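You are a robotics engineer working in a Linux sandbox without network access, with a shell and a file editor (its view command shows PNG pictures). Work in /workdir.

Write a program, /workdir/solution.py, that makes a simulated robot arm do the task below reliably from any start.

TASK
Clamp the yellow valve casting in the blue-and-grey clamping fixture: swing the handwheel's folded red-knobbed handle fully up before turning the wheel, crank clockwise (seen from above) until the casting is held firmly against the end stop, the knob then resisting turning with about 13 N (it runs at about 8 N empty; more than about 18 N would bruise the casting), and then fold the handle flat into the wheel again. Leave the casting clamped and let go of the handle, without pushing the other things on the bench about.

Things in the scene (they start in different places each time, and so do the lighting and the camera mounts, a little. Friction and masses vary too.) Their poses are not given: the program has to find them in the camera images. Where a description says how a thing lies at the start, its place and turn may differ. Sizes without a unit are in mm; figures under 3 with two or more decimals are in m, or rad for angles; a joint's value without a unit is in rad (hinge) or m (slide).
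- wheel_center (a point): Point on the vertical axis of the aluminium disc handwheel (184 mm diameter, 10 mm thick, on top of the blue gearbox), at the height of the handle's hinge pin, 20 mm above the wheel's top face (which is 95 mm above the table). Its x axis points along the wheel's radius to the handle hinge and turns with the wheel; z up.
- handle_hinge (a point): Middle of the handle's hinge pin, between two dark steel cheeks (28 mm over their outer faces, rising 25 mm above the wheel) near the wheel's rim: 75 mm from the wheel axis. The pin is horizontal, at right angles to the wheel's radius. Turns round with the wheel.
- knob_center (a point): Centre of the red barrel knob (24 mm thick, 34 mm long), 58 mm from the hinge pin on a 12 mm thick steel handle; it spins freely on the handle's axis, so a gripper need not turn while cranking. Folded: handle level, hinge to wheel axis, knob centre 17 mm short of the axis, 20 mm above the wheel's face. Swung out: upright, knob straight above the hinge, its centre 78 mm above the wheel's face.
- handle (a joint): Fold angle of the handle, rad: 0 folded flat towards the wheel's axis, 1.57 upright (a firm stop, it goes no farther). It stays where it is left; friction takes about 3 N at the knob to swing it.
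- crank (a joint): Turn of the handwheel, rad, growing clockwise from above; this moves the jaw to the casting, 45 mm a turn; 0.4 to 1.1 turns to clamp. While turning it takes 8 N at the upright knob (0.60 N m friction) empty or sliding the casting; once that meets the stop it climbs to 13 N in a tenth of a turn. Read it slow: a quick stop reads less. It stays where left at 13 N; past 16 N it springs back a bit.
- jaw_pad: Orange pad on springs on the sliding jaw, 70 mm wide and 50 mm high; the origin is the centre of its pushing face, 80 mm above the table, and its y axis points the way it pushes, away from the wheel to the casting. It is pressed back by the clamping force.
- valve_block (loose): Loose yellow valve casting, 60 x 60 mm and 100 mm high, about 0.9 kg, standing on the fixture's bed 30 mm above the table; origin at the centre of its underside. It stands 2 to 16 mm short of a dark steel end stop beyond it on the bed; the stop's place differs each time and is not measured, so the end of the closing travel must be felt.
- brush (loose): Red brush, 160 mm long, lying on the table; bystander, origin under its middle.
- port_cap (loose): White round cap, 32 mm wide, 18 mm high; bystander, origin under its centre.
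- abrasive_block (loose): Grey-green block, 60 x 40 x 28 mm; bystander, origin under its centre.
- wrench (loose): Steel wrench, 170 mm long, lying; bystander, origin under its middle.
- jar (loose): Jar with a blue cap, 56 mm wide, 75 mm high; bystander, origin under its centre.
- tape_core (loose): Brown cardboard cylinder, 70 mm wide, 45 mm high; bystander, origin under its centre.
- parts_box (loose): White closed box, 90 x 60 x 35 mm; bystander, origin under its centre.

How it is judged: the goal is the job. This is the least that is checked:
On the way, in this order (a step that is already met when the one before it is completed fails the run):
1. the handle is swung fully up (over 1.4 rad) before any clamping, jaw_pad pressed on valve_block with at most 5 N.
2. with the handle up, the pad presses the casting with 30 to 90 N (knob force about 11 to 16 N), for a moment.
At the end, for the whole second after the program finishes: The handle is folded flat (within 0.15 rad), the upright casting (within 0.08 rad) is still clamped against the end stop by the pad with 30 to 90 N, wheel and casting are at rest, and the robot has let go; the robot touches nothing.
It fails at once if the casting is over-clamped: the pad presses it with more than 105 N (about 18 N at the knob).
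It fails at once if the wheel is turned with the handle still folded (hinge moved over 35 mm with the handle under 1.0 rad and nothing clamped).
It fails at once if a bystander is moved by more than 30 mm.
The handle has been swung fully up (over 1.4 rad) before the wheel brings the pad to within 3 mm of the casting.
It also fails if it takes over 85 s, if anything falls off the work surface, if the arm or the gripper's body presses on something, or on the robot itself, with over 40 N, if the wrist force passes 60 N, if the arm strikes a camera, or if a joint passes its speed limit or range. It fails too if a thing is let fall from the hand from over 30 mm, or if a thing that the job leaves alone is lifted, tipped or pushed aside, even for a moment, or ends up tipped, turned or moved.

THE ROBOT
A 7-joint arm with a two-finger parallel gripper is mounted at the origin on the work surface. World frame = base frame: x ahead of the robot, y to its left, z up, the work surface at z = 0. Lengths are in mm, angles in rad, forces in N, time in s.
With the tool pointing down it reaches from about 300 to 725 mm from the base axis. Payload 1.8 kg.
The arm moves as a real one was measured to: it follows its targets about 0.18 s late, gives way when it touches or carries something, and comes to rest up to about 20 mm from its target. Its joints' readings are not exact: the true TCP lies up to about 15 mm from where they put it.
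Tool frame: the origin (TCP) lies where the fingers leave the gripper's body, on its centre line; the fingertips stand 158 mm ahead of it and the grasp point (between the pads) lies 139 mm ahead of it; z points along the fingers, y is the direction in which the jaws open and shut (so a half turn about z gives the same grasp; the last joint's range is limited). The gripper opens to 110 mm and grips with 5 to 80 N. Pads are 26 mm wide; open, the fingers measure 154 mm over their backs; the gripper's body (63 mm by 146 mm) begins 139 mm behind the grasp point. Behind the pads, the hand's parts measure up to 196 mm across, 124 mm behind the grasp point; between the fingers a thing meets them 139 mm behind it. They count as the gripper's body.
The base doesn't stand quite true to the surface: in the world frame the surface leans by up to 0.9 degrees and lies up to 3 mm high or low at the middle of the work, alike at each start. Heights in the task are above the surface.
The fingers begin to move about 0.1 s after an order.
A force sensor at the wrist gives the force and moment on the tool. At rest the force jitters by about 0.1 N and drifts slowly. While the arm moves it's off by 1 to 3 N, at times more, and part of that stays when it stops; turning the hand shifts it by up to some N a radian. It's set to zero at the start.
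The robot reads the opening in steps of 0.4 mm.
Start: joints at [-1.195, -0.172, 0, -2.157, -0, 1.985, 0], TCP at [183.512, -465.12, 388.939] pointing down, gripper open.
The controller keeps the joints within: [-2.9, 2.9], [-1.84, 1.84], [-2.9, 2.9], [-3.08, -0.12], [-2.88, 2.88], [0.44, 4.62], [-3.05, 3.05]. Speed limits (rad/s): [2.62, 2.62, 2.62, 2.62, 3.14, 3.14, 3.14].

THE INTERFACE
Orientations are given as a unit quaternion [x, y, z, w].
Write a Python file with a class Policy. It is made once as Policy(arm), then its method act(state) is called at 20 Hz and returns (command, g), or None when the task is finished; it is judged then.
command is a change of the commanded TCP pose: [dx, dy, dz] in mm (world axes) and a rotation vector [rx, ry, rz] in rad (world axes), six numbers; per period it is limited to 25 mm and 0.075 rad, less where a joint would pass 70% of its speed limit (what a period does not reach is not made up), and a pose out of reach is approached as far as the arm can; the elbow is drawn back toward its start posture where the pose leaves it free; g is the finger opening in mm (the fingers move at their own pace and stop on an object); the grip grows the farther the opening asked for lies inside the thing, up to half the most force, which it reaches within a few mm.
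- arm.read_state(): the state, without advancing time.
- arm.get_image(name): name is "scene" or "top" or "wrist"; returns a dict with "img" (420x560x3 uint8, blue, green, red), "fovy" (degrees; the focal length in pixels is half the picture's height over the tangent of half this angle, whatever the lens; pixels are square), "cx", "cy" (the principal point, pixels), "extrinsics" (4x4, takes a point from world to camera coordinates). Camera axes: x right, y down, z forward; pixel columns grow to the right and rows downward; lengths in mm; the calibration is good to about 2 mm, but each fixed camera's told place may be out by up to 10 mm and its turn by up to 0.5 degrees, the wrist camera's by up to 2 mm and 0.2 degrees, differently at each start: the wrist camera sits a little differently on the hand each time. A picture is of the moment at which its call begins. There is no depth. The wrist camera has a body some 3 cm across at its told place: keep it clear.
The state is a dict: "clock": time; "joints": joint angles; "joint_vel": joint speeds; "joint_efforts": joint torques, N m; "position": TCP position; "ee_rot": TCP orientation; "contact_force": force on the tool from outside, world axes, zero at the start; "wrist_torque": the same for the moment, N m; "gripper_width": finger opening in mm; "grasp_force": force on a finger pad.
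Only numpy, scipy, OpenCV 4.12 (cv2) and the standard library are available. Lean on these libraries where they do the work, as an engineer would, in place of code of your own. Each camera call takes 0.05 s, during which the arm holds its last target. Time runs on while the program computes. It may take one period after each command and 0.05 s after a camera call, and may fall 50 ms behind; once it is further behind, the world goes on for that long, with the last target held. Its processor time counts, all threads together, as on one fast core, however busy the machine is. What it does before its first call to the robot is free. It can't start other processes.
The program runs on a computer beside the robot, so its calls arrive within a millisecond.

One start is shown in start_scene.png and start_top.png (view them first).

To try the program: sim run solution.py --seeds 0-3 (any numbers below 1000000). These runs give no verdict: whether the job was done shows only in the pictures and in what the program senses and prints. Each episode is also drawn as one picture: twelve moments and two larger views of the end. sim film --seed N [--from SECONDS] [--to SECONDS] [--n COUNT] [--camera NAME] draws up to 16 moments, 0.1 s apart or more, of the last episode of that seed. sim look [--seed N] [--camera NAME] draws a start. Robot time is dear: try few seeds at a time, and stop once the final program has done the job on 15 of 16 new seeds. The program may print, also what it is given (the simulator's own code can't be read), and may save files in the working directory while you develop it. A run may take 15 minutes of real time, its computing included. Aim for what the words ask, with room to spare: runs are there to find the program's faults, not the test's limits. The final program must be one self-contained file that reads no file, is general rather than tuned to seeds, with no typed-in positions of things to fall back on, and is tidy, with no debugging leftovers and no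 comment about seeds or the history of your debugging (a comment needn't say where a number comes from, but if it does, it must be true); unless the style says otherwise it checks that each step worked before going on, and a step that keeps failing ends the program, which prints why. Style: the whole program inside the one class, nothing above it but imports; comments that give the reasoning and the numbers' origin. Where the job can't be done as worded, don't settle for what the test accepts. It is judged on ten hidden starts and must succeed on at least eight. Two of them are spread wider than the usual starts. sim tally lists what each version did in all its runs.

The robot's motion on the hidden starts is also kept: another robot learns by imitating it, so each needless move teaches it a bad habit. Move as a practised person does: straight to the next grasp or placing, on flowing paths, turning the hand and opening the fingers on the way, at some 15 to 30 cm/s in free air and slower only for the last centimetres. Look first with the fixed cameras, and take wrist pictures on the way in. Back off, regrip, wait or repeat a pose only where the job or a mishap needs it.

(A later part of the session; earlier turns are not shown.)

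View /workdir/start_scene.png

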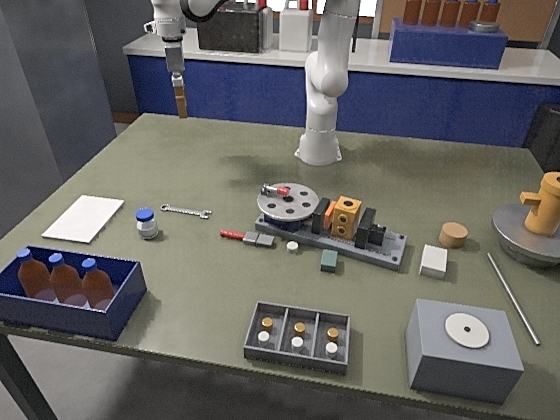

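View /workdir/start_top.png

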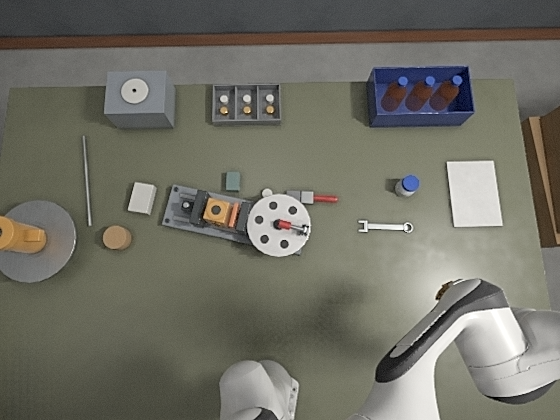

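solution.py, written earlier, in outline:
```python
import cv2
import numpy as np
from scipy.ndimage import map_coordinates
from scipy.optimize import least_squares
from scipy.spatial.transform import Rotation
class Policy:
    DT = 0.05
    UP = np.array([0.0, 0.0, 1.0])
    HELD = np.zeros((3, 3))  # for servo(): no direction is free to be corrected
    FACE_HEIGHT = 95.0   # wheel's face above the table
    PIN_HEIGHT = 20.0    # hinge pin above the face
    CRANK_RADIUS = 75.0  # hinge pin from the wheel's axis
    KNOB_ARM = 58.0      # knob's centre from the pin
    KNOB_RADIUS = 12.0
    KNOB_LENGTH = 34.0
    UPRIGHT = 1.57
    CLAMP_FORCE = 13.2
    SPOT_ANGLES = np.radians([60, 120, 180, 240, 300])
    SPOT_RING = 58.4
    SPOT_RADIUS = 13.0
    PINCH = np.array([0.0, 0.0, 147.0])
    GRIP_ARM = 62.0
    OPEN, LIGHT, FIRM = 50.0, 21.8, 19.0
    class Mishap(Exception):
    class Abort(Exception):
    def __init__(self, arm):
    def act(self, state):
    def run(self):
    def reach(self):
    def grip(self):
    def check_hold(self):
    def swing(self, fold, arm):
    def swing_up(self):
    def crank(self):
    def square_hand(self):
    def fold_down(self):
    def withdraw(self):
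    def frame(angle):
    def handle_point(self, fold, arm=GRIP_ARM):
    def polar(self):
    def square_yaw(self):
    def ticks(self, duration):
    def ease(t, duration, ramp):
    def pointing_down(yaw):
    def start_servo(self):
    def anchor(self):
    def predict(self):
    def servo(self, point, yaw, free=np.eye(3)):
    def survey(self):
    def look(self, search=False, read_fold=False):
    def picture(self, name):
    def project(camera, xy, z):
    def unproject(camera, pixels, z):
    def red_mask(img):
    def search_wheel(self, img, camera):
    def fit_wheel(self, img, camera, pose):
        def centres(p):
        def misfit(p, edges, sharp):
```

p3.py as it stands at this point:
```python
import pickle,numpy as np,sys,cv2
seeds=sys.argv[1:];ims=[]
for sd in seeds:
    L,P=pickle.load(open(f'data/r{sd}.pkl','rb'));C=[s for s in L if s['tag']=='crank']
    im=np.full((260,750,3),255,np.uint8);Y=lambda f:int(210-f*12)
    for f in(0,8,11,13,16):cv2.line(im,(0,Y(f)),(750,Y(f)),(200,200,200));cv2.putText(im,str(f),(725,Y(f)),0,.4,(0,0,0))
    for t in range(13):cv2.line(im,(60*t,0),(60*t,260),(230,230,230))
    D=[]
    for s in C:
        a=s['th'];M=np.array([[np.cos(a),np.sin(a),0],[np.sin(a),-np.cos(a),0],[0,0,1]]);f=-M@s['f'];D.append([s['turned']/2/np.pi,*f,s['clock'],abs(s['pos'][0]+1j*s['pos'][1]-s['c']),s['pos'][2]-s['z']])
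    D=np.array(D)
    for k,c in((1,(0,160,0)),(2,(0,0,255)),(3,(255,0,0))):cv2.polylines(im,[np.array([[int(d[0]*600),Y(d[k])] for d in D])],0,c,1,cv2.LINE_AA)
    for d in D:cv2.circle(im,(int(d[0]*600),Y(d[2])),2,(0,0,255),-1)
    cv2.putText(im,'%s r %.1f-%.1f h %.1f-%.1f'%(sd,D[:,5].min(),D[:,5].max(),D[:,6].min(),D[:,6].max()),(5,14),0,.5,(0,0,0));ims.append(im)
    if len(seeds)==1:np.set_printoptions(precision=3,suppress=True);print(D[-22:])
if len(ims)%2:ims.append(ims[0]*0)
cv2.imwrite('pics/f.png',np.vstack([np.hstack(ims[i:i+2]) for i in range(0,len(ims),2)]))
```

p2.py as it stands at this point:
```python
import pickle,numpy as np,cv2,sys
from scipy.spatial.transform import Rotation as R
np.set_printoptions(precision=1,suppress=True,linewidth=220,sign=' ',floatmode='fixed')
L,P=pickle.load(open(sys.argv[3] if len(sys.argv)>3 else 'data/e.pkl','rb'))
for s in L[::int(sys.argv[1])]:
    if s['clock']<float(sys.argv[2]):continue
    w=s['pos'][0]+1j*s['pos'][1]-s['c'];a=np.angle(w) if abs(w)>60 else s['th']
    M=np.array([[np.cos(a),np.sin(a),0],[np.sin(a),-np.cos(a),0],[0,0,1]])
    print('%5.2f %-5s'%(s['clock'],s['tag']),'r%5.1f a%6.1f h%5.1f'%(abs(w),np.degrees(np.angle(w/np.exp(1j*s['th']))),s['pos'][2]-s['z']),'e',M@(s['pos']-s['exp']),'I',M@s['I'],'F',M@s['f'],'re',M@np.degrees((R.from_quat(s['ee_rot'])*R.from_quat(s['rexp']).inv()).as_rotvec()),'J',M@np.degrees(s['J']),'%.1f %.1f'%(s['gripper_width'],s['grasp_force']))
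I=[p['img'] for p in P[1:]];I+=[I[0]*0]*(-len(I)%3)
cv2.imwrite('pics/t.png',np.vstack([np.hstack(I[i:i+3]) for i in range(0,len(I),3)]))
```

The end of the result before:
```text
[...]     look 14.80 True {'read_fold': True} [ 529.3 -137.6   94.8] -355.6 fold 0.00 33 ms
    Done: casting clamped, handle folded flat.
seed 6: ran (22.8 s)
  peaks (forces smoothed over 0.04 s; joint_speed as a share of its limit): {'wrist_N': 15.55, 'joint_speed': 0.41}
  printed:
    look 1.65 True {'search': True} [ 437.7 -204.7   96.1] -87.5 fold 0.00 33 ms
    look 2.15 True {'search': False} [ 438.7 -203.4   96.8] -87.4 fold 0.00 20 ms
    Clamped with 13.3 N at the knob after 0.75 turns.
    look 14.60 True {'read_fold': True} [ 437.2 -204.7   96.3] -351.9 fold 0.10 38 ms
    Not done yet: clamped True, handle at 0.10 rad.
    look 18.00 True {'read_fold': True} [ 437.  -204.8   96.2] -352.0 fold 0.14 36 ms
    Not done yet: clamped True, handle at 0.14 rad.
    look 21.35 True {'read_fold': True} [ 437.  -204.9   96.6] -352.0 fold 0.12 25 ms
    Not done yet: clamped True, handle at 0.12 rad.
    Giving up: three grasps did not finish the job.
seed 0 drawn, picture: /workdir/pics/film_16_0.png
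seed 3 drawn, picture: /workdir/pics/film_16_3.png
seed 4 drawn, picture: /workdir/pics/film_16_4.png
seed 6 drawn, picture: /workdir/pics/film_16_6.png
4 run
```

```bash
cd /workdir; python3 p2.py 2 0 data/r6.pkl | grep -E "fold_d|grip" | awk '{print}' | cut -c1-170 | awk 'NR<6 || NR>14'; python3 p3.py 0 3 4 6
cat > kn.py <<'E'
import pickle,numpy as np,cv2,sys
from solution import Policy
class A:
    def get_image(s,n):return s.d
a=A();p=Policy(a);p.predict=lambda:0
O=[]
for sd in sys.argv[1:]:
  L,P=pickle.load(open(f'data/r{sd}.pkl','rb'))
  for c in [c for c in P if 'pose' in c][1:3]:
    a.d=c;img,cam=p.picture('');p.hub,p.angle=c['pose'][:3],c['pose'][3];f=p.fit_fold(img,cam)
    k=p.handle_point(0,58);u=p.project(cam,np.array(k[0]+1j*k[1]),k[2]).astype(int);S=5
    cr=lambda im:cv2.resize(im[u[1]-40:u[1]+40,u[0]-35:u[0]+35],None,fx=S,fy=S,interpolation=cv2.INTER_NEAREST)
    im=cr(img);cs,_=cv2.findContours(cr(p.red_mask(img)),cv2.RETR_LIST,cv2.CHAIN_APPROX_NONE);cv2.drawContours(im,cs,-1,(0,255,255))
    o,cw,_=p.frame(p.angle);rim=12*np.exp(2j*np.pi*np.arange(40)/40)
    for fo,col in((0,(0,255,0)),(.15,(255,0,0))):
        ci=np.outer(rim.real,np.sin(fo)*o+np.cos(fo)*p.UP)+np.outer(rim.imag,cw);pt=np.vstack([p.handle_point(fo,58+e)+ci for e in(-17,17)])
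        px=(p.project(cam,pt[:,0]+1j*pt[:,1],pt[:,2]).T-u+[35.5,40.5])*S;cv2.polylines(im,[cv2.convexHull(np.int32(px))],1,col)
    cv2.putText(im,f'{sd} t{c["t"]:.0f} {f:.2f}',(3,20),0,.7,(255,255,255),2);O.append(im)
O+=[O[0]*0]*(-len(O)%4)
cv2.imwrite('pics/t.png',np.vstack([np.hstack(O[i:i+4]) for i in range(0,len(O),4)]))
E
python3 kn.py 0 3 4 6
```

View /workdir/pics/t.png

View /workdir/pics/f.png

```text
 2.75 grip  r 11.8 a   2.0 h 21.1 e [-1.4 -0.6  2.3] I [ 3.3 -2.0 -0.7] F [ 0.7 -0.7 -0.1] re [-0.0 -0.2 -0.1] J [ 0.7  1.1 -1.0] 49.9 0.0
 2.85 grip  r 12.4 a   0.7 h 20.8 e [-0.7 -0.3  2.3] I [ 3.3 -2.0 -0.7] F [ 0.8 -0.5 -0.1] re [-0.0 -0.1 -0.1] J [ 0.7  1.2 -0.9] 40.8 0.0
 2.95 grip  r 12.5 a   1.3 h 20.9 e [-0.5 -0.3  2.1] I [ 3.3 -2.0 -0.7] F [ 0.7  0.4  0.2] re [ 0.0 -0.1 -0.1] J [ 0.7  1.2 -0.9] 24.2 0.8
11.65 fold_d r 79.2 a   4.2 h 90.1 e [ 5.6 -5.4 -0.2] I [ 0.9  6.4 -0.6] F [-3.6 -5.5  3.0] re [-0.1 -0.0 -2.6] J [-1.3  1.3  0.5] 21.9 6.8
11.75 fold_d r 79.2 a   4.4 h 90.1 e [ 5.5 -5.6 -0.2] I [-0.4  6.3 -0.6] F [-3.3 -5.7  3.2] re [-0.1 -0.0 -2.1] J [-1.3  1.3  0.7] 21.9 6.7
12.75 fold_d r 26.7 a   4.7 h 66.0 e [ 7.8 -2.2  2.9] I [-11.6   6.3   0.3] F [-0.7 -3.2  0.9] re [-0.3  0.5  0.3] J [-0.8  0.8  0.5] 21.9 12.7
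12.85 fold_d r 22.3 a   5.1 h 60.4 e [ 8.2 -2.0  4.4] I [-13.0   6.3   0.2] F [ 0.0 -3.6  1.0] re [-0.3  0.7  0.4] J [-0.7  0.7  0.4] 22.3 14.5
12.95 fold_d r 18.6 a   5.6 h 54.4 e [ 8.3 -1.8  5.9] I [-14.6   6.3  -0.2] F [ 1.6 -3.1  1.9] re [-0.4  0.8  0.4] J [-0.6  0.5  0.3] 22.3 16.3
13.05 fold_d r 15.3 a   6.5 h 47.8 e [ 8.0 -1.7  7.2] I [-16.2   6.3  -1.0] F [ 3.0 -3.0  0.8] re [-0.4  0.9  0.4] J [-0.5  0.3  0.2] 22.3 17.8
13.15 fold_d r 13.0 a   7.8 h 41.2 e [ 7.6 -1.8  8.8] I [-17.9   6.3  -2.0] F [ 4.1 -3.9  1.6] re [-0.5  1.1  0.5] J [-0.4  0.0  0.1] 22.3 18.8
13.25 fold_d r 11.6 a   9.4 h 35.2 e [ 7.1 -1.9 10.4] I [-19.6   6.3  -3.6] F [ 4.1 -2.8  1.7] re [-0.7  1.4  0.4] J [-0.3 -0.3 -0.0] 22.3 19.3
13.35 fold_d r 10.8 a  10.4 h 29.7 e [ 6.5 -1.9 11.3] I [-21.2   6.3  -5.6] F [ 4.6 -2.6  2.9] re [-0.7  1.5  0.4] J [-0.1 -0.7 -0.1] 22.3 19.4
13.45 fold_d r 10.4 a  10.7 h 24.8 e [ 6.0 -1.9 10.9] I [-22.8   6.3  -7.8] F [ 2.2 -3.6 13.7] re [-0.7  1.4  0.4] J [ 0.1 -1.0 -0.2] 22.3 19.3
16.10 grip  r 12.9 a   4.4 h 27.9 e [-0.4 -1.0  1.9] I [-0.5  4.4 -0.1] F [-5.1 -0.5  0.3] re [ 0.1 -0.4  0.1] J [-0.9  0.6  1.0] 49.9 0.0
16.20 grip  r 13.2 a   3.4 h 27.0 e [-0.1 -0.8  2.0] I [-0.5  4.4 -0.1] F [-4.8  0.1  0.4] re [ 0.1 -0.3  0.1] J [-0.9  0.6  1.0] 49.9 0.0
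16.30 grip  r 13.4 a   3.1 h 26.8 e [ 0.0 -0.7  1.8] I [-0.5  4.4 -0.1] F [-4.8  0.0  0.2] re [ 0.0 -0.2  0.1] J [-0.9  0.7  0.9] 28.7 0.0
16.40 fold_d r 13.3 a   3.7 h 26.6 e [-0.1 -0.9  1.3] I [-0.5  4.4 -0.3] F [-4.1 -2.1  1.7] re [ 0.0 -0.2  0.1] J [-0.9  0.7  0.9] 22.7 3.9
16.50 fold_d r 13.3 a   3.9 h 26.6 e [-0.0 -0.9  0.9] I [-0.5  4.4 -0.6] F [ 0.7 -2.1  1.8] re [ 0.0 -0.2  0.1] J [-0.9  0.8  0.9] 21.9 7.2
16.60 fold_d r 13.3 a   3.8 h 26.6 e [ 0.1 -0.9  0.9] I [-0.5  4.4 -0.8] F [ 0.7 -2.2  1.8] re [ 0.0 -0.2  0.1] J [-0.9  0.8  0.8] 21.9 7.7
16.70 fold_d r 13.3 a   3.8 h 26.5 e [ 0.2 -0.9  1.5] I [-0.5  4.4 -1.0] F [ 0.3 -2.4  3.3] re [ 0.0 -0.2  0.1] J [-1.0  0.9  0.8] 21.9 7.8
16.80 fold_d r 13.3 a   3.7 h 26.3 e [ 0.3 -0.9  3.0] I [-0.6  4.4 -1.5] F [-0.4 -2.7  5.3] re [ 0.0 -0.2  0.1] J [-1.0  0.9  0.8] 21.9 7.9
19.45 grip  r 12.9 a   0.7 h 30.1 e [-0.7 -0.2  2.2] I [-0.5  4.3  0.2] F [ 0.5  0.3 -0.0] re [ 0.1 -0.3  0.1] J [-0.5  0.9  0.3] 49.9 0.0
19.55 grip  r 13.2 a  -0.6 h 29.8 e [-0.4  0.1  2.4] I [-0.5  4.3  0.2] F [ 0.4  0.1 -0.1] re [ 0.1 -0.2  0.1] J [-0.5  0.9  0.2] 40.8 0.0
19.65 grip  r 13.1 a  -0.6 h 29.5 e [-0.5  0.1  2.0] I [-0.5  4.3  0.2] F [ 0.7 -3.9  0.9] re [ 0.1 -0.2  0.1] J [-0.5  1.0  0.2] 24.2 2.1
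19.75 fold_d r 13.1 a   3.8 h 29.0 e [-0.5 -0.9  1.1] I [-0.4  4.3 -0.1] F [ 0.2 -2.4  2.9] re [ 0.1 -0.2  0.1] J [-0.5  1.0  0.2] 22.3 5.3
19.85 fold_d r 13.1 a   3.8 h 29.0 e [-0.2 -0.9  0.8] I [-0.2  4.3 -0.3] F [ 0.2 -2.8  3.1] re [ 0.1 -0.2  0.1] J [-0.6  1.1  0.2] 21.9 6.6
19.95 fold_d r 13.1 a   3.8 h 29.0 e [ 0.1 -0.9  1.2] I [-0.2  4.3 -0.6] F [ 0.1 -3.0  3.2] re [ 0.1 -0.2  0.1] J [-0.6  1.2  0.2] 21.9 6.7
20.05 fold_d r 13.1 a   3.7 h 28.8 e [ 0.4 -0.8  2.4] I [-0.2  4.3 -0.9] F [-0.5 -3.6  5.4] re [ 0.1 -0.2  0.1] J [-0.6  1.2  0.1] 21.9 6.9
20.15 fold_d r 13.1 a   3.6 h 28.4 e [ 0.6 -0.8  4.5] I [-0.4  4.3 -1.6] F [-1.1 -4.3  8.1] re [ 0.1 -0.2  0.1] J [-0.6  1.3  0.1] 21.9 7.0
```

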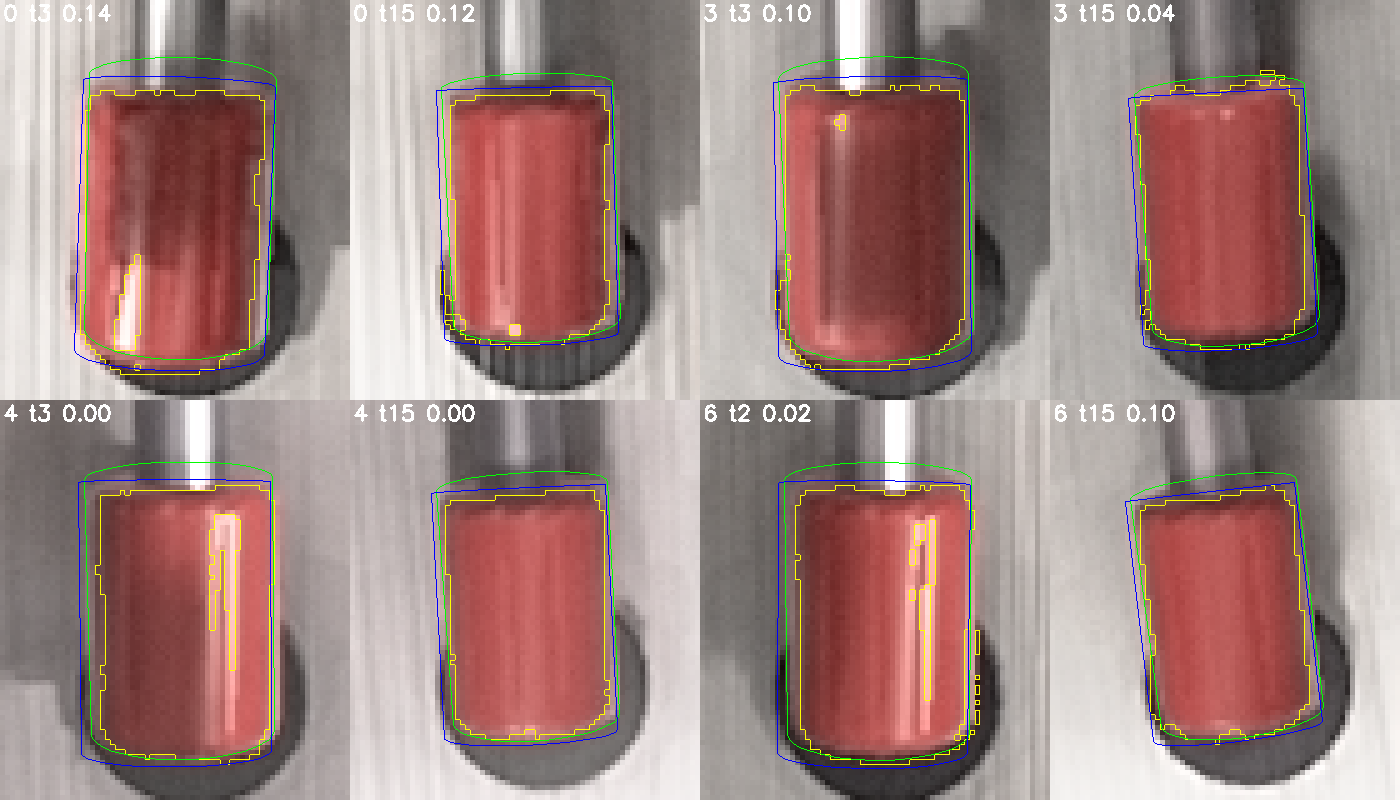

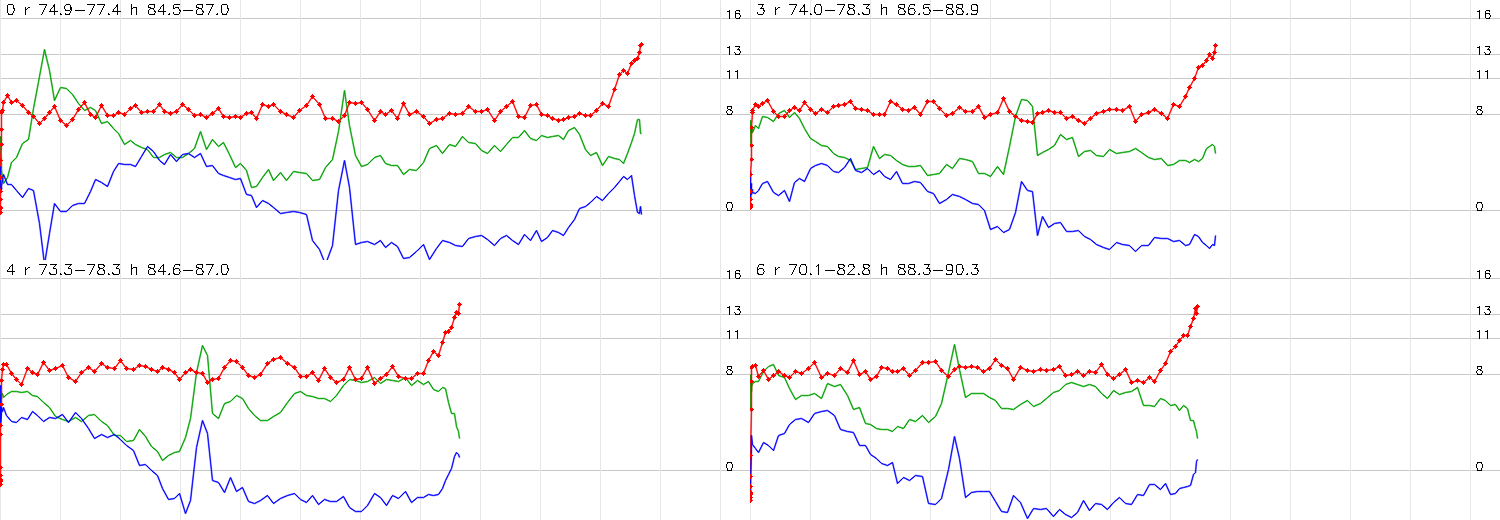

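```bash
cd /workdir; for s in 6 0; do python3 p2.py 2 0 data/r$s.pkl | grep -E "swing|square" | cut -c1-170; echo; done
cat > kn2.py <<'E'
import pickle,numpy as np,cv2,sys,glob
from solution import Policy
class A:
    def get_image(s,n):return s.d
a=A();p=Policy(a);p.predict=lambda:0
def ff(img,cam,prof,mode):
    if mode==0: red=p.red_mask(img).astype(np.float32)-.5
    else:
        b,g,r=cv2.split(img.astype(np.float32));x=(r-g)/(r+g+20)-2*np.maximum(g-b,0)/(r+g+20);m=p.red_mask(img)
        k=p.handle_point(0,58);u=p.project(cam,np.array(k[0]+1j*k[1]),k[2]).astype(int)
        lv=np.median(x[u[1]-15:u[1]+15,u[0]-10:u[0]+10]);red=np.clip(x/lv*mode,0,1)-.5
    o,cw,_=p.frame(p.angle);rim=np.exp(2j*np.pi*np.arange(24)/24);F=np.arange(-.1,.4,.02);S=[]
    for fo in F:
        ci=np.outer(rim.real,np.sin(fo)*o+np.cos(fo)*p.UP)+np.outer(rim.imag,cw);pt=np.vstack([p.handle_point(fo,58+e)+ci*r for e,r in prof])
        px=p.project(cam,pt[:,0]+1j*pt[:,1],pt[:,2]).T;m=np.zeros(red.shape,np.uint8);cv2.fillConvexPoly(m,cv2.convexHull(np.int32(px*16)),1,shift=4);S.append(red[m>0].sum())
    return F[np.argmax(S)]
np.set_printoptions(precision=2,suppress=True,linewidth=200)
C=[c for sd in (0,1,3,4,6,'2x') for c in pickle.load(open(f'data/r{sd}.pkl','rb'))[1] if 'pose' in c]
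print(np.array([c['t'] for c in C]).round())
for prof in ([(-17,12),(17,12)],[(-17,9),(-14,12),(14,12),(17,9)],[(-17,8),(-13,11.5),(13,11.5),(17,8)],[(-16.5,9),(-13,11.5),(13,11.5),(16.5,9)]):
  for mode in(0,1,1.5):
    o=[]
    for c in C:
        a.d=c;img,cam=p.picture('');p.hub,p.angle=c['pose'][:3],c['pose'][3];o.append(ff(img,cam,prof,mode))
    print(mode,np.array(o))
E
python3 kn2.py
```

```text
 3.05 swing_ r 12.5 a  -1.1 h 20.6 e [-0.5  0.3  1.2] I [ 3.4 -2.0 -1.1] F [-0.2  0.8  2.2] re [-0.1 -0.1 -0.1] J [ 0.7  1.2 -0.9] 22.3 6.4
 3.15 swing_ r 12.5 a  -1.0 h 20.7 e [-0.4  0.2  0.6] I [ 3.6 -2.0 -1.3] F [-0.5  0.7  1.3] re [-0.1 -0.1 -0.1] J [ 0.7  1.2 -0.8] 21.9 7.6
 3.25 swing_ r 12.5 a  -0.9 h 20.8 e [-0.4  0.2 -0.9] I [ 3.7 -2.0 -1.4] F [-0.4  0.7  0.5] re [-0.0 -0.1 -0.1] J [ 0.7  1.2 -0.8] 21.9 7.7
 3.35 swing_ r 12.5 a  -0.7 h 20.9 e [-0.5  0.2 -3.7] I [ 3.8 -2.0 -1.1] F [-0.3  0.7 -0.4] re [-0.0 -0.1 -0.1] J [ 0.7  1.2 -0.8] 21.9 7.7
 3.45 swing_ r 12.6 a  -0.6 h 21.0 e [-1.0  0.1 -8.1] I [ 3.9 -2.0  0.1] F [-0.5  0.6 -1.7] re [-0.0 -0.1 -0.1] J [ 0.7  1.3 -0.8] 21.9 7.7
 3.55 swing_ r 12.8 a  -0.1 h 21.6 e [ -1.9   0.0 -13.5] I [ 4.2 -2.0  2.4] F [-1.2  0.9 -3.8] re [ 0.1 -0.1 -0.1] J [ 0.7  1.3 -0.8] 21.9 7.8
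 3.65 swing_ r 13.0 a  -0.6 h 24.8 e [ -3.5   0.1 -17.3] I [ 4.7 -2.0  5.7] F [-2.0  1.0 -5.0] re [ 0.0 -0.1 -0.1] J [ 0.7  1.3 -0.8] 21.9 7.7
 3.75 swing_ r 14.1 a  -1.0 h 32.0 e [ -5.2   0.2 -17.3] I [ 5.6 -2.0  9.1] F [-2.1  1.1 -5.1] re [-0.1 -0.1 -0.2] J [ 0.7  1.3 -0.7] 21.9 7.8
 3.85 swing_ r 17.2 a  -1.4 h 42.6 e [ -5.8   0.4 -13.6] I [ 6.5 -2.0 12.0] F [-2.9  1.6 -5.1] re [-0.3 -0.2 -0.5] J [ 0.8  1.4 -0.6] 21.9 8.5
 3.95 swing_ r 22.6 a  -1.8 h 54.0 e [-4.9  0.7 -8.7] I [ 7.3 -2.0 13.6] F [-2.4  0.5 -4.8] re [-0.2 -0.1 -1.0] J [ 0.8  1.4 -0.4] 21.9 9.3
 4.05 swing_ r 29.5 a  -2.0 h 63.8 e [-3.4  1.0 -4.7] I [ 7.6 -2.0 14.3] F [-1.7  1.7 -3.6] re [ 0.0  0.1 -1.0] J [ 0.8  1.4 -0.1] 21.9 8.3
 4.15 swing_ r 36.5 a  -2.1 h 71.0 e [-2.3  1.3 -2.5] I [ 7.5 -2.0 14.4] F [-1.8  0.9 -4.0] re [ 0.2  0.2 -0.9] J [ 0.8  1.3  0.1] 21.9 7.3
 4.25 swing_ r 42.9 a  -2.2 h 76.3 e [-2.4  1.6 -1.4] I [ 7.2 -2.0 14.3] F [-1.4  0.0 -4.6] re [ 0.4  0.3 -0.7] J [ 0.7  1.3  0.3] 21.9 6.5
 4.35 swing_ r 49.3 a  -2.2 h 80.6 e [-3.0  1.9 -0.5] I [ 7.1 -2.0 14.1] F [-1.7 -0.2 -5.1] re [ 0.6  0.5 -0.5] J [ 0.6  1.2  0.4] 21.9 6.0
 4.45 swing_ r 55.3 a  -2.1 h 83.7 e [-4.5  2.0  0.1] I [ 7.2 -2.0 13.8] F [-2.2 -0.3 -5.3] re [ 0.6  0.5 -0.4] J [ 0.4  1.0  0.5] 21.9 5.8
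 4.55 swing_ r 61.0 a  -2.0 h 85.8 e [-6.1  2.3  0.6] I [ 7.6 -2.2 13.4] F [-2.4  0.9 -3.9] re [ 0.5  0.3 -0.3] J [ 0.3  0.9  0.6] 21.9 5.6
 4.65 swing_ r 67.3 a  -1.9 h 87.5 e [-6.7  2.4  1.5] I [ 8.4 -2.2 13.0] F [-2.4  1.2 -2.7] re [ 0.3  0.1 -0.2] J [ 0.3  0.9  0.7] 21.9 5.6
 4.75 swing_ r 73.8 a  -1.8 h 88.6 e [-5.8  2.5  2.5] I [ 9.3 -2.3 12.4] F [-2.4  1.3 -1.6] re [ 0.2 -0.0 -0.2] J [ 0.2  0.9  0.7] 21.9 5.6
 4.85 swing_ r 79.3 a  -1.7 h 89.0 e [-4.1  2.5  3.1] I [10.0 -2.3 11.7] F [-2.9  1.4 -1.1] re [ 0.1 -0.1 -0.2] J [ 0.2  0.9  0.7] 21.9 5.6
 4.95 swing_ r 82.4 a  -1.8 h 88.9 e [-3.0  2.7  3.3] I [10.5 -2.3 10.9] F [-5.6  1.2  0.6] re [ 0.0 -0.1 -0.1] J [ 0.2  0.9  0.8] 21.9 5.5
 5.05 swing_ r 82.1 a  -1.6 h 88.9 e [-3.8  2.4  3.5] I [11.4 -2.3 10.1] F [-3.7  2.6  0.5] re [-0.1 -0.1 -0.0] J [ 0.2  1.0  0.8] 21.9 5.8
 5.15 swing_ r 82.2 a  -1.6 h 88.9 e [-3.6  2.4  3.7] I [12.4 -2.3  9.2] F [-4.4  2.2  0.3] re [-0.1 -0.1 -0.0] J [ 0.2  1.0  0.8] 21.9 5.7
 5.25 swing_ r 82.2 a  -1.6 h 88.9 e [-3.2  2.5  3.7] I [13.3 -2.4  8.3] F [-4.5  2.2  0.9] re [-0.1 -0.2 -0.0] J [ 0.2  1.1  0.8] 21.9 5.7
 5.35 swing_ r 82.2 a  -1.7 h 88.9 e [-2.8  2.5  3.6] I [14.0 -2.4  7.4] F [-4.8  2.1  1.4] re [-0.1 -0.2 -0.0] J [ 0.3  1.1  0.8] 21.9 5.7
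10.05 square r 73.8 a   0.0 h 90.3 e [ 0.0  0.0  0.0] I [ 11.3  46.1   9.2] F [ -2.2 -13.9  -0.6] re [ 1.4 -0.1 -0.0] J [-2.2  2.2  0.3] 20.4 40.0
10.15 square r 73.8 a  -0.3 h 90.3 e [-0.0  0.4 -0.0] I [  8.6  33.9   6.2] F [ -2.1 -13.9  -0.6] re [ 1.4 -0.1 -0.2] J [-1.9  1.7 -0.1] 20.4 40.0
10.25 square r 73.8 a  -0.3 h 90.3 e [-0.0  0.4 -0.0] I [  5.4  20.1   2.8] F [ -1.5 -10.6   0.0] re [ 1.4 -0.1 -0.8] J [-1.5  1.2 -0.5] 21.9 6.6
10.35 square r 73.9 a  -0.1 h 90.2 e [ 0.1  0.1 -0.0] I [ 2.4  8.0 -0.2] F [-2.1 -8.0 -0.1] re [ 1.2 -0.2 -1.7] J [-1.2  0.7 -0.9] 21.9 5.8
10.45 square r 74.2 a   0.7 h 90.1 e [ 0.4 -0.8 -0.2] I [ 1.9  6.3 -0.7] F [-1.4 -4.3  1.5] re [ 0.7 -0.4 -2.5] J [-1.3  0.7 -0.9] 21.9 5.8
10.55 square r 74.7 a   1.0 h 90.1 e [ 0.9 -1.3 -0.2] I [ 1.9  6.3 -0.7] F [-1.4 -3.0  2.6] re [ 0.2 -0.6 -3.1] J [-1.3  0.9 -0.9] 21.9 6.0
10.65 square r 75.3 a   1.0 h 90.1 e [ 1.5 -1.3 -0.2] I [ 1.9  6.3 -0.7] F [-2.1 -2.3  3.0] re [ 0.1 -0.5 -3.6] J [-1.4  1.0 -0.9] 21.9 5.8
10.75 square r 75.9 a   1.1 h 90.1 e [ 2.1 -1.4 -0.2] I [ 1.9  6.3 -0.7] F [-2.1 -3.2  2.3] re [ 0.0 -0.4 -4.0] J [-1.4  1.1 -0.8] 21.9 5.7
10.85 square r 76.5 a   1.3 h 90.1 e [ 2.7 -1.7 -0.2] I [ 1.9  6.3 -0.7] F [-1.5 -4.2  3.1] re [-0.0 -0.3 -4.4] J [-1.4  1.2 -0.7] 21.9 5.7
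10.95 square r 77.1 a   1.6 h 90.1 e [ 3.3 -2.1 -0.2] I [ 1.8  6.3 -0.7] F [-2.8 -4.6  3.1] re [-0.0 -0.2 -4.6] J [-1.4  1.2 -0.5] 21.9 5.8
11.05 square r 77.6 a   1.9 h 90.1 e [ 3.8 -2.5 -0.2] I [ 1.8  6.4 -0.7] F [-2.8 -5.5  2.8] re [-0.1 -0.1 -4.6] J [-1.4  1.2 -0.2] 21.9 6.0
11.15 square r 78.0 a   2.3 h 90.1 e [ 4.2 -2.9 -0.2] I [ 1.8  6.4 -0.7] F [-1.0 -5.9  2.8] re [-0.1 -0.1 -4.3] J [-1.4  1.3 -0.0] 21.9 6.2
11.25 square r 78.4 a   2.7 h 90.1 e [ 4.6 -3.4 -0.2] I [ 1.7  6.4 -0.7] F [-2.3 -5.4  2.3] re [-0.1 -0.1 -4.1] J [-1.4  1.3  0.1] 21.9 6.4
11.35 square r 78.7 a   3.1 h 90.1 e [ 5.0 -3.9 -0.2] I [ 1.7  6.4 -0.7] F [-2.5 -6.2  2.5] re [-0.1 -0.0 -3.9] J [-1.3  1.3  0.2] 21.9 6.5
11.45 square r 79.0 a   3.5 h 90.1 e [ 5.3 -4.5 -0.2] I [ 1.6  6.4 -0.7] F [-3.2 -6.5  3.0] re [-0.1 -0.0 -3.4] J [-1.3  1.3  0.3] 21.9 6.7
11.55 square r 79.2 a   3.9 h 90.1 e [ 5.5 -5.0 -0.2] I [ 1.6  6.4 -0.7] F [-3.6 -6.2  3.4] re [-0.1 -0.0 -3.0] J [-1.3  1.3  0.3] 21.9 6.7

 3.55 swing_ r 13.8 a   4.1 h 20.2 e [ 0.8 -1.0  1.0] I [ 2.7  3.4 -0.7] F [-1.0 -0.2  1.0] re [ 0.1 -0.1  0.2] J [-1.1  0.9 -0.6] 22.3 6.1
 3.65 swing_ r 13.8 a   3.8 h 20.3 e [ 0.8 -0.9  0.2] I [ 2.5  3.4 -0.9] F [-0.8 -0.7  0.8] re [ 0.1 -0.1  0.2] J [-1.1  0.9 -0.6] 21.9 7.2
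 3.75 swing_ r 13.8 a   3.8 h 20.3 e [ 0.8 -0.9 -1.3] I [ 2.3  3.4 -0.9] F [-0.7 -0.8  0.2] re [ 0.1 -0.1  0.2] J [-1.2  0.9 -0.7] 21.9 7.3
 3.85 swing_ r 13.8 a   3.8 h 20.3 e [ 0.7 -0.9 -4.2] I [ 2.1  3.4 -0.4] F [-0.8 -0.7 -0.1] re [ 0.1 -0.1  0.1] J [-1.2  1.0 -0.7] 21.9 7.3
 3.95 swing_ r 14.0 a   3.7 h 20.6 e [ 0.4 -0.9 -8.5] I [ 1.9  3.4  0.9] F [-1.1 -0.8 -2.9] re [ 0.1 -0.0  0.1] J [-1.2  1.0 -0.7] 21.9 7.3
 4.05 swing_ r 14.2 a   3.4 h 21.6 e [ -0.5  -0.8 -13.6] I [ 1.8  3.4  3.2] F [-1.7 -1.0 -3.5] re [ 0.1  0.0  0.1] J [-1.2  1.0 -0.8] 21.9 7.3
 4.15 swing_ r 14.6 a   3.3 h 25.4 e [ -2.0  -0.8 -16.7] I [ 2.0  3.4  6.4] F [-1.1 -0.0 -5.0] re [ 0.0  0.1  0.1] J [-1.2  0.9 -0.8] 21.9 7.3
 4.25 swing_ r 16.2 a   2.4 h 33.4 e [ -3.1  -0.7 -15.9] I [ 2.4  3.4  9.6] F [-1.0  0.4 -4.4] re [-0.0  0.0  0.1] J [-1.2  0.9 -0.8] 21.9 7.4
 4.35 swing_ r 20.1 a   1.4 h 44.6 e [ -2.9  -0.5 -11.6] I [  2.7   3.4  11.9] F [-0.6  0.4 -5.7] re [-0.1  0.1  0.1] J [-1.2  0.9 -0.8] 21.9 7.7
 4.45 swing_ r 26.3 a   0.8 h 56.0 e [-1.3 -0.3 -6.7] I [  2.5   3.4  13.1] F [ 1.0 -0.1 -6.2] re [-0.2  0.4  0.0] J [-1.2  0.8 -0.8] 21.9 8.2
 4.55 swing_ r 32.7 a   0.4 h 65.0 e [-0.1 -0.2 -3.5] I [  2.0   3.4  13.4] F [ 3.1 -0.1 -8.7] re [-0.3  0.8  0.0] J [-1.1  0.7 -0.9] 21.9 8.5
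 4.65 swing_ r 37.5 a   0.3 h 70.4 e [-1.3 -0.2 -3.1] I [  1.4   3.4  13.5] F [ 2.4  1.0 -9.7] re [-0.3  1.0  0.0] J [-1.0  0.4 -0.9] 21.9 8.4
 4.75 swing_ r 40.4 a   0.1 h 72.9 e [-4.9 -0.1 -4.8] I [  1.6   3.4  14.1] F [ 0.7  1.4 -9.0] re [-0.3  0.6  0.0] J [-0.9  0.3 -0.9] 21.9 8.3
 4.85 swing_ r 43.4 a  -0.1 h 75.1 e [-8.9  0.1 -6.0] I [  2.7   3.4  15.1] F [-0.4  1.2 -8.7] re [-0.2 -0.0  0.0] J [-0.9  0.2 -0.9] 21.9 8.3
 4.95 swing_ r 48.9 a  -0.3 h 78.5 e [-10.8   0.2  -5.1] I [  4.4   3.4  16.1] F [-1.0  0.5 -7.8] re [-0.1 -0.4 -0.0] J [-0.9  0.3 -0.9] 21.9 8.1
 5.05 swing_ r 57.0 a  -0.3 h 82.6 e [-10.2   0.3  -2.7] I [  6.1   3.4  16.7] F [-1.5  0.9 -7.5] re [-0.1 -0.4 -0.0] J [-0.8  0.4 -0.9] 21.9 7.7
 5.15 swing_ r 65.3 a  -0.4 h 85.4 e [-8.8  0.5 -0.6] I [  7.5   3.4  16.9] F [-3.4  0.9 -7.0] re [-0.1 -0.4 -0.0] J [-0.8  0.5 -0.9] 21.9 7.4
 5.25 swing_ r 72.1 a  -0.4 h 86.6 e [-7.6  0.6  0.5] I [  8.8   3.4  16.8] F [-2.9  1.4 -4.8] re [-0.1 -0.4  0.0] J [-0.8  0.6 -0.9] 21.9 7.2
 5.35 swing_ r 76.7 a  -0.4 h 87.0 e [-6.7  0.6  1.1] I [ 10.0   3.4  16.6] F [-5.7  0.2 -2.4] re [-0.0 -0.5  0.0] J [-0.8  0.7 -0.9] 21.9 7.2
11.65 square r 76.4 a   0.0 h 86.5 e [ 0.0  0.0  0.0] I [ 12.9  44.7   7.7] F [ -5.9 -13.9   0.5] re [ 1.0 -0.3  0.0] J [-1.5  3.4  0.3] 20.8 40.0
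11.75 square r 76.3 a  -0.3 h 86.5 e [-0.1  0.5  0.0] I [ 10.4  32.5   5.2] F [ -4.8 -13.7  -0.5] re [ 1.0 -0.0  0.1] J [-1.3  2.7  0.2] 20.8 40.0
11.85 square r 76.0 a  -0.3 h 86.4 e [-0.3  0.4 -0.0] I [  7.3  18.6   2.5] F [ -3.8 -12.7  -0.9] re [ 1.0  0.1  0.9] J [-1.0  1.9 -0.0] 21.9 10.9
11.95 square r 75.9 a   0.3 h 86.4 e [-0.5 -0.4 -0.1] I [ 4.5  6.6  0.0] F [-1.3 -7.5 -1.1] re [ 1.0  0.1  1.7] J [-0.7  1.2 -0.2] 21.9 8.6
12.05 square r 75.7 a   0.9 h 86.3 e [-0.6 -1.2 -0.1] I [ 4.0  4.9 -0.3] F [-1.8 -4.1 -0.4] re [ 0.7  0.2  1.9] J [-0.8  1.1 -0.2] 21.9 7.7
12.15 square r 75.7 a   1.2 h 86.3 e [-0.7 -1.6 -0.2] I [ 4.0  4.9 -0.3] F [-0.3 -2.6  0.6] re [ 0.2  0.2  1.8] J [-0.9  1.0  0.0] 21.9 7.1
12.25 square r 75.6 a   1.3 h 86.3 e [-0.7 -1.7 -0.2] I [ 4.0  4.9 -0.3] F [-1.2 -3.7  1.1] re [-0.0  0.2  2.0] J [-0.9  1.0  0.2] 21.9 6.9
12.35 square r 75.6 a   1.3 h 86.3 e [-0.7 -1.7 -0.2] I [ 4.0  4.9 -0.3] F [-0.7 -4.1  1.0] re [-0.0  0.3  2.4] J [-0.9  0.9  0.2] 21.9 7.0

[ 2.  3. 15. 19.  2.  3. 16.  2.  3. 15.  2.  3. 15.  2.  2. 15. 18. 21.  2.  2.]
0 [ 0.04  0.14  0.12  0.06  0.02  0.02 -0.06  0.06  0.1   0.06 -0.08  0.   -0.02 -0.08  0.02  0.1   0.14  0.12  0.06  0.1 ]
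1 [ 0.04  0.14  0.06  0.1   0.02  0.12  0.1   0.06  0.14  0.04 -0.08  0.06  0.08 -0.08  0.12  0.1   0.12  0.12  0.06  0.14]
1.5 [ 0.08  0.2   0.12  0.1   0.04  0.12  0.1   0.06  0.14  0.02 -0.08  0.08  0.04 -0.08  0.1   0.1   0.12  0.12  0.08  0.14]
0 [ 0.04  0.16  0.12  0.1   0.    0.06  0.02  0.04  0.18  0.06 -0.08  0.06  0.06 -0.08  0.1   0.08  0.08  0.06  0.06  0.14]
1 [ 0.04  0.2   0.12  0.1   0.    0.12  0.08  0.04  0.18  0.06 -0.08  0.06  0.06 -0.08  0.1   0.04  0.12  0.12  0.06  0.2 ]
1.5 [ 0.1   0.2   0.12  0.1   0.04  0.12  0.12  0.06  0.18  0.12 -0.08  0.14  0.1  -0.08  0.1   0.12  0.12  0.12  0.12  0.2 ]
0 [ 0.08  0.2   0.12  0.06  0.04  0.1   0.06  0.06  0.22  0.12 -0.02  0.08  0.06 -0.08  0.1   0.12  0.12  0.06  0.12  0.2 ]
1 [ 0.12  0.2   0.12  0.06  0.04  0.1   0.14  0.06  0.2   0.06 -0.06  0.08  0.06 -0.1   0.1   0.12  0.14  0.06  0.12  0.2 ]
1.5 [ 0.12  0.22  0.12  0.2   0.04  0.1   0.16  0.08  0.22  0.12 -0.06  0.1   0.14 -0.1   0.1   0.12  0.16  0.18  0.12  0.2 ]
0 [ 0.1   0.2   0.14  0.14  0.04  0.12  0.1   0.08  0.2   0.08 -0.02  0.1   0.06 -0.04  0.1   0.14  0.16  0.08  0.1   0.2 ]
1 [ 0.1   0.22  0.14  0.06  0.04  0.12  0.14  0.08  0.2   0.08 -0.08  0.1   0.08 -0.1   0.1   0.08  0.16  0.08  0.12  0.2 ]
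1.5 [ 0.1   0.22  0.12  0.16  0.04  0.12  0.14  0.08  0.2   0.08 -0.04  0.12  0.1  -0.1   0.1   0.12  0.18  0.08  0.12  0.2 ]
```

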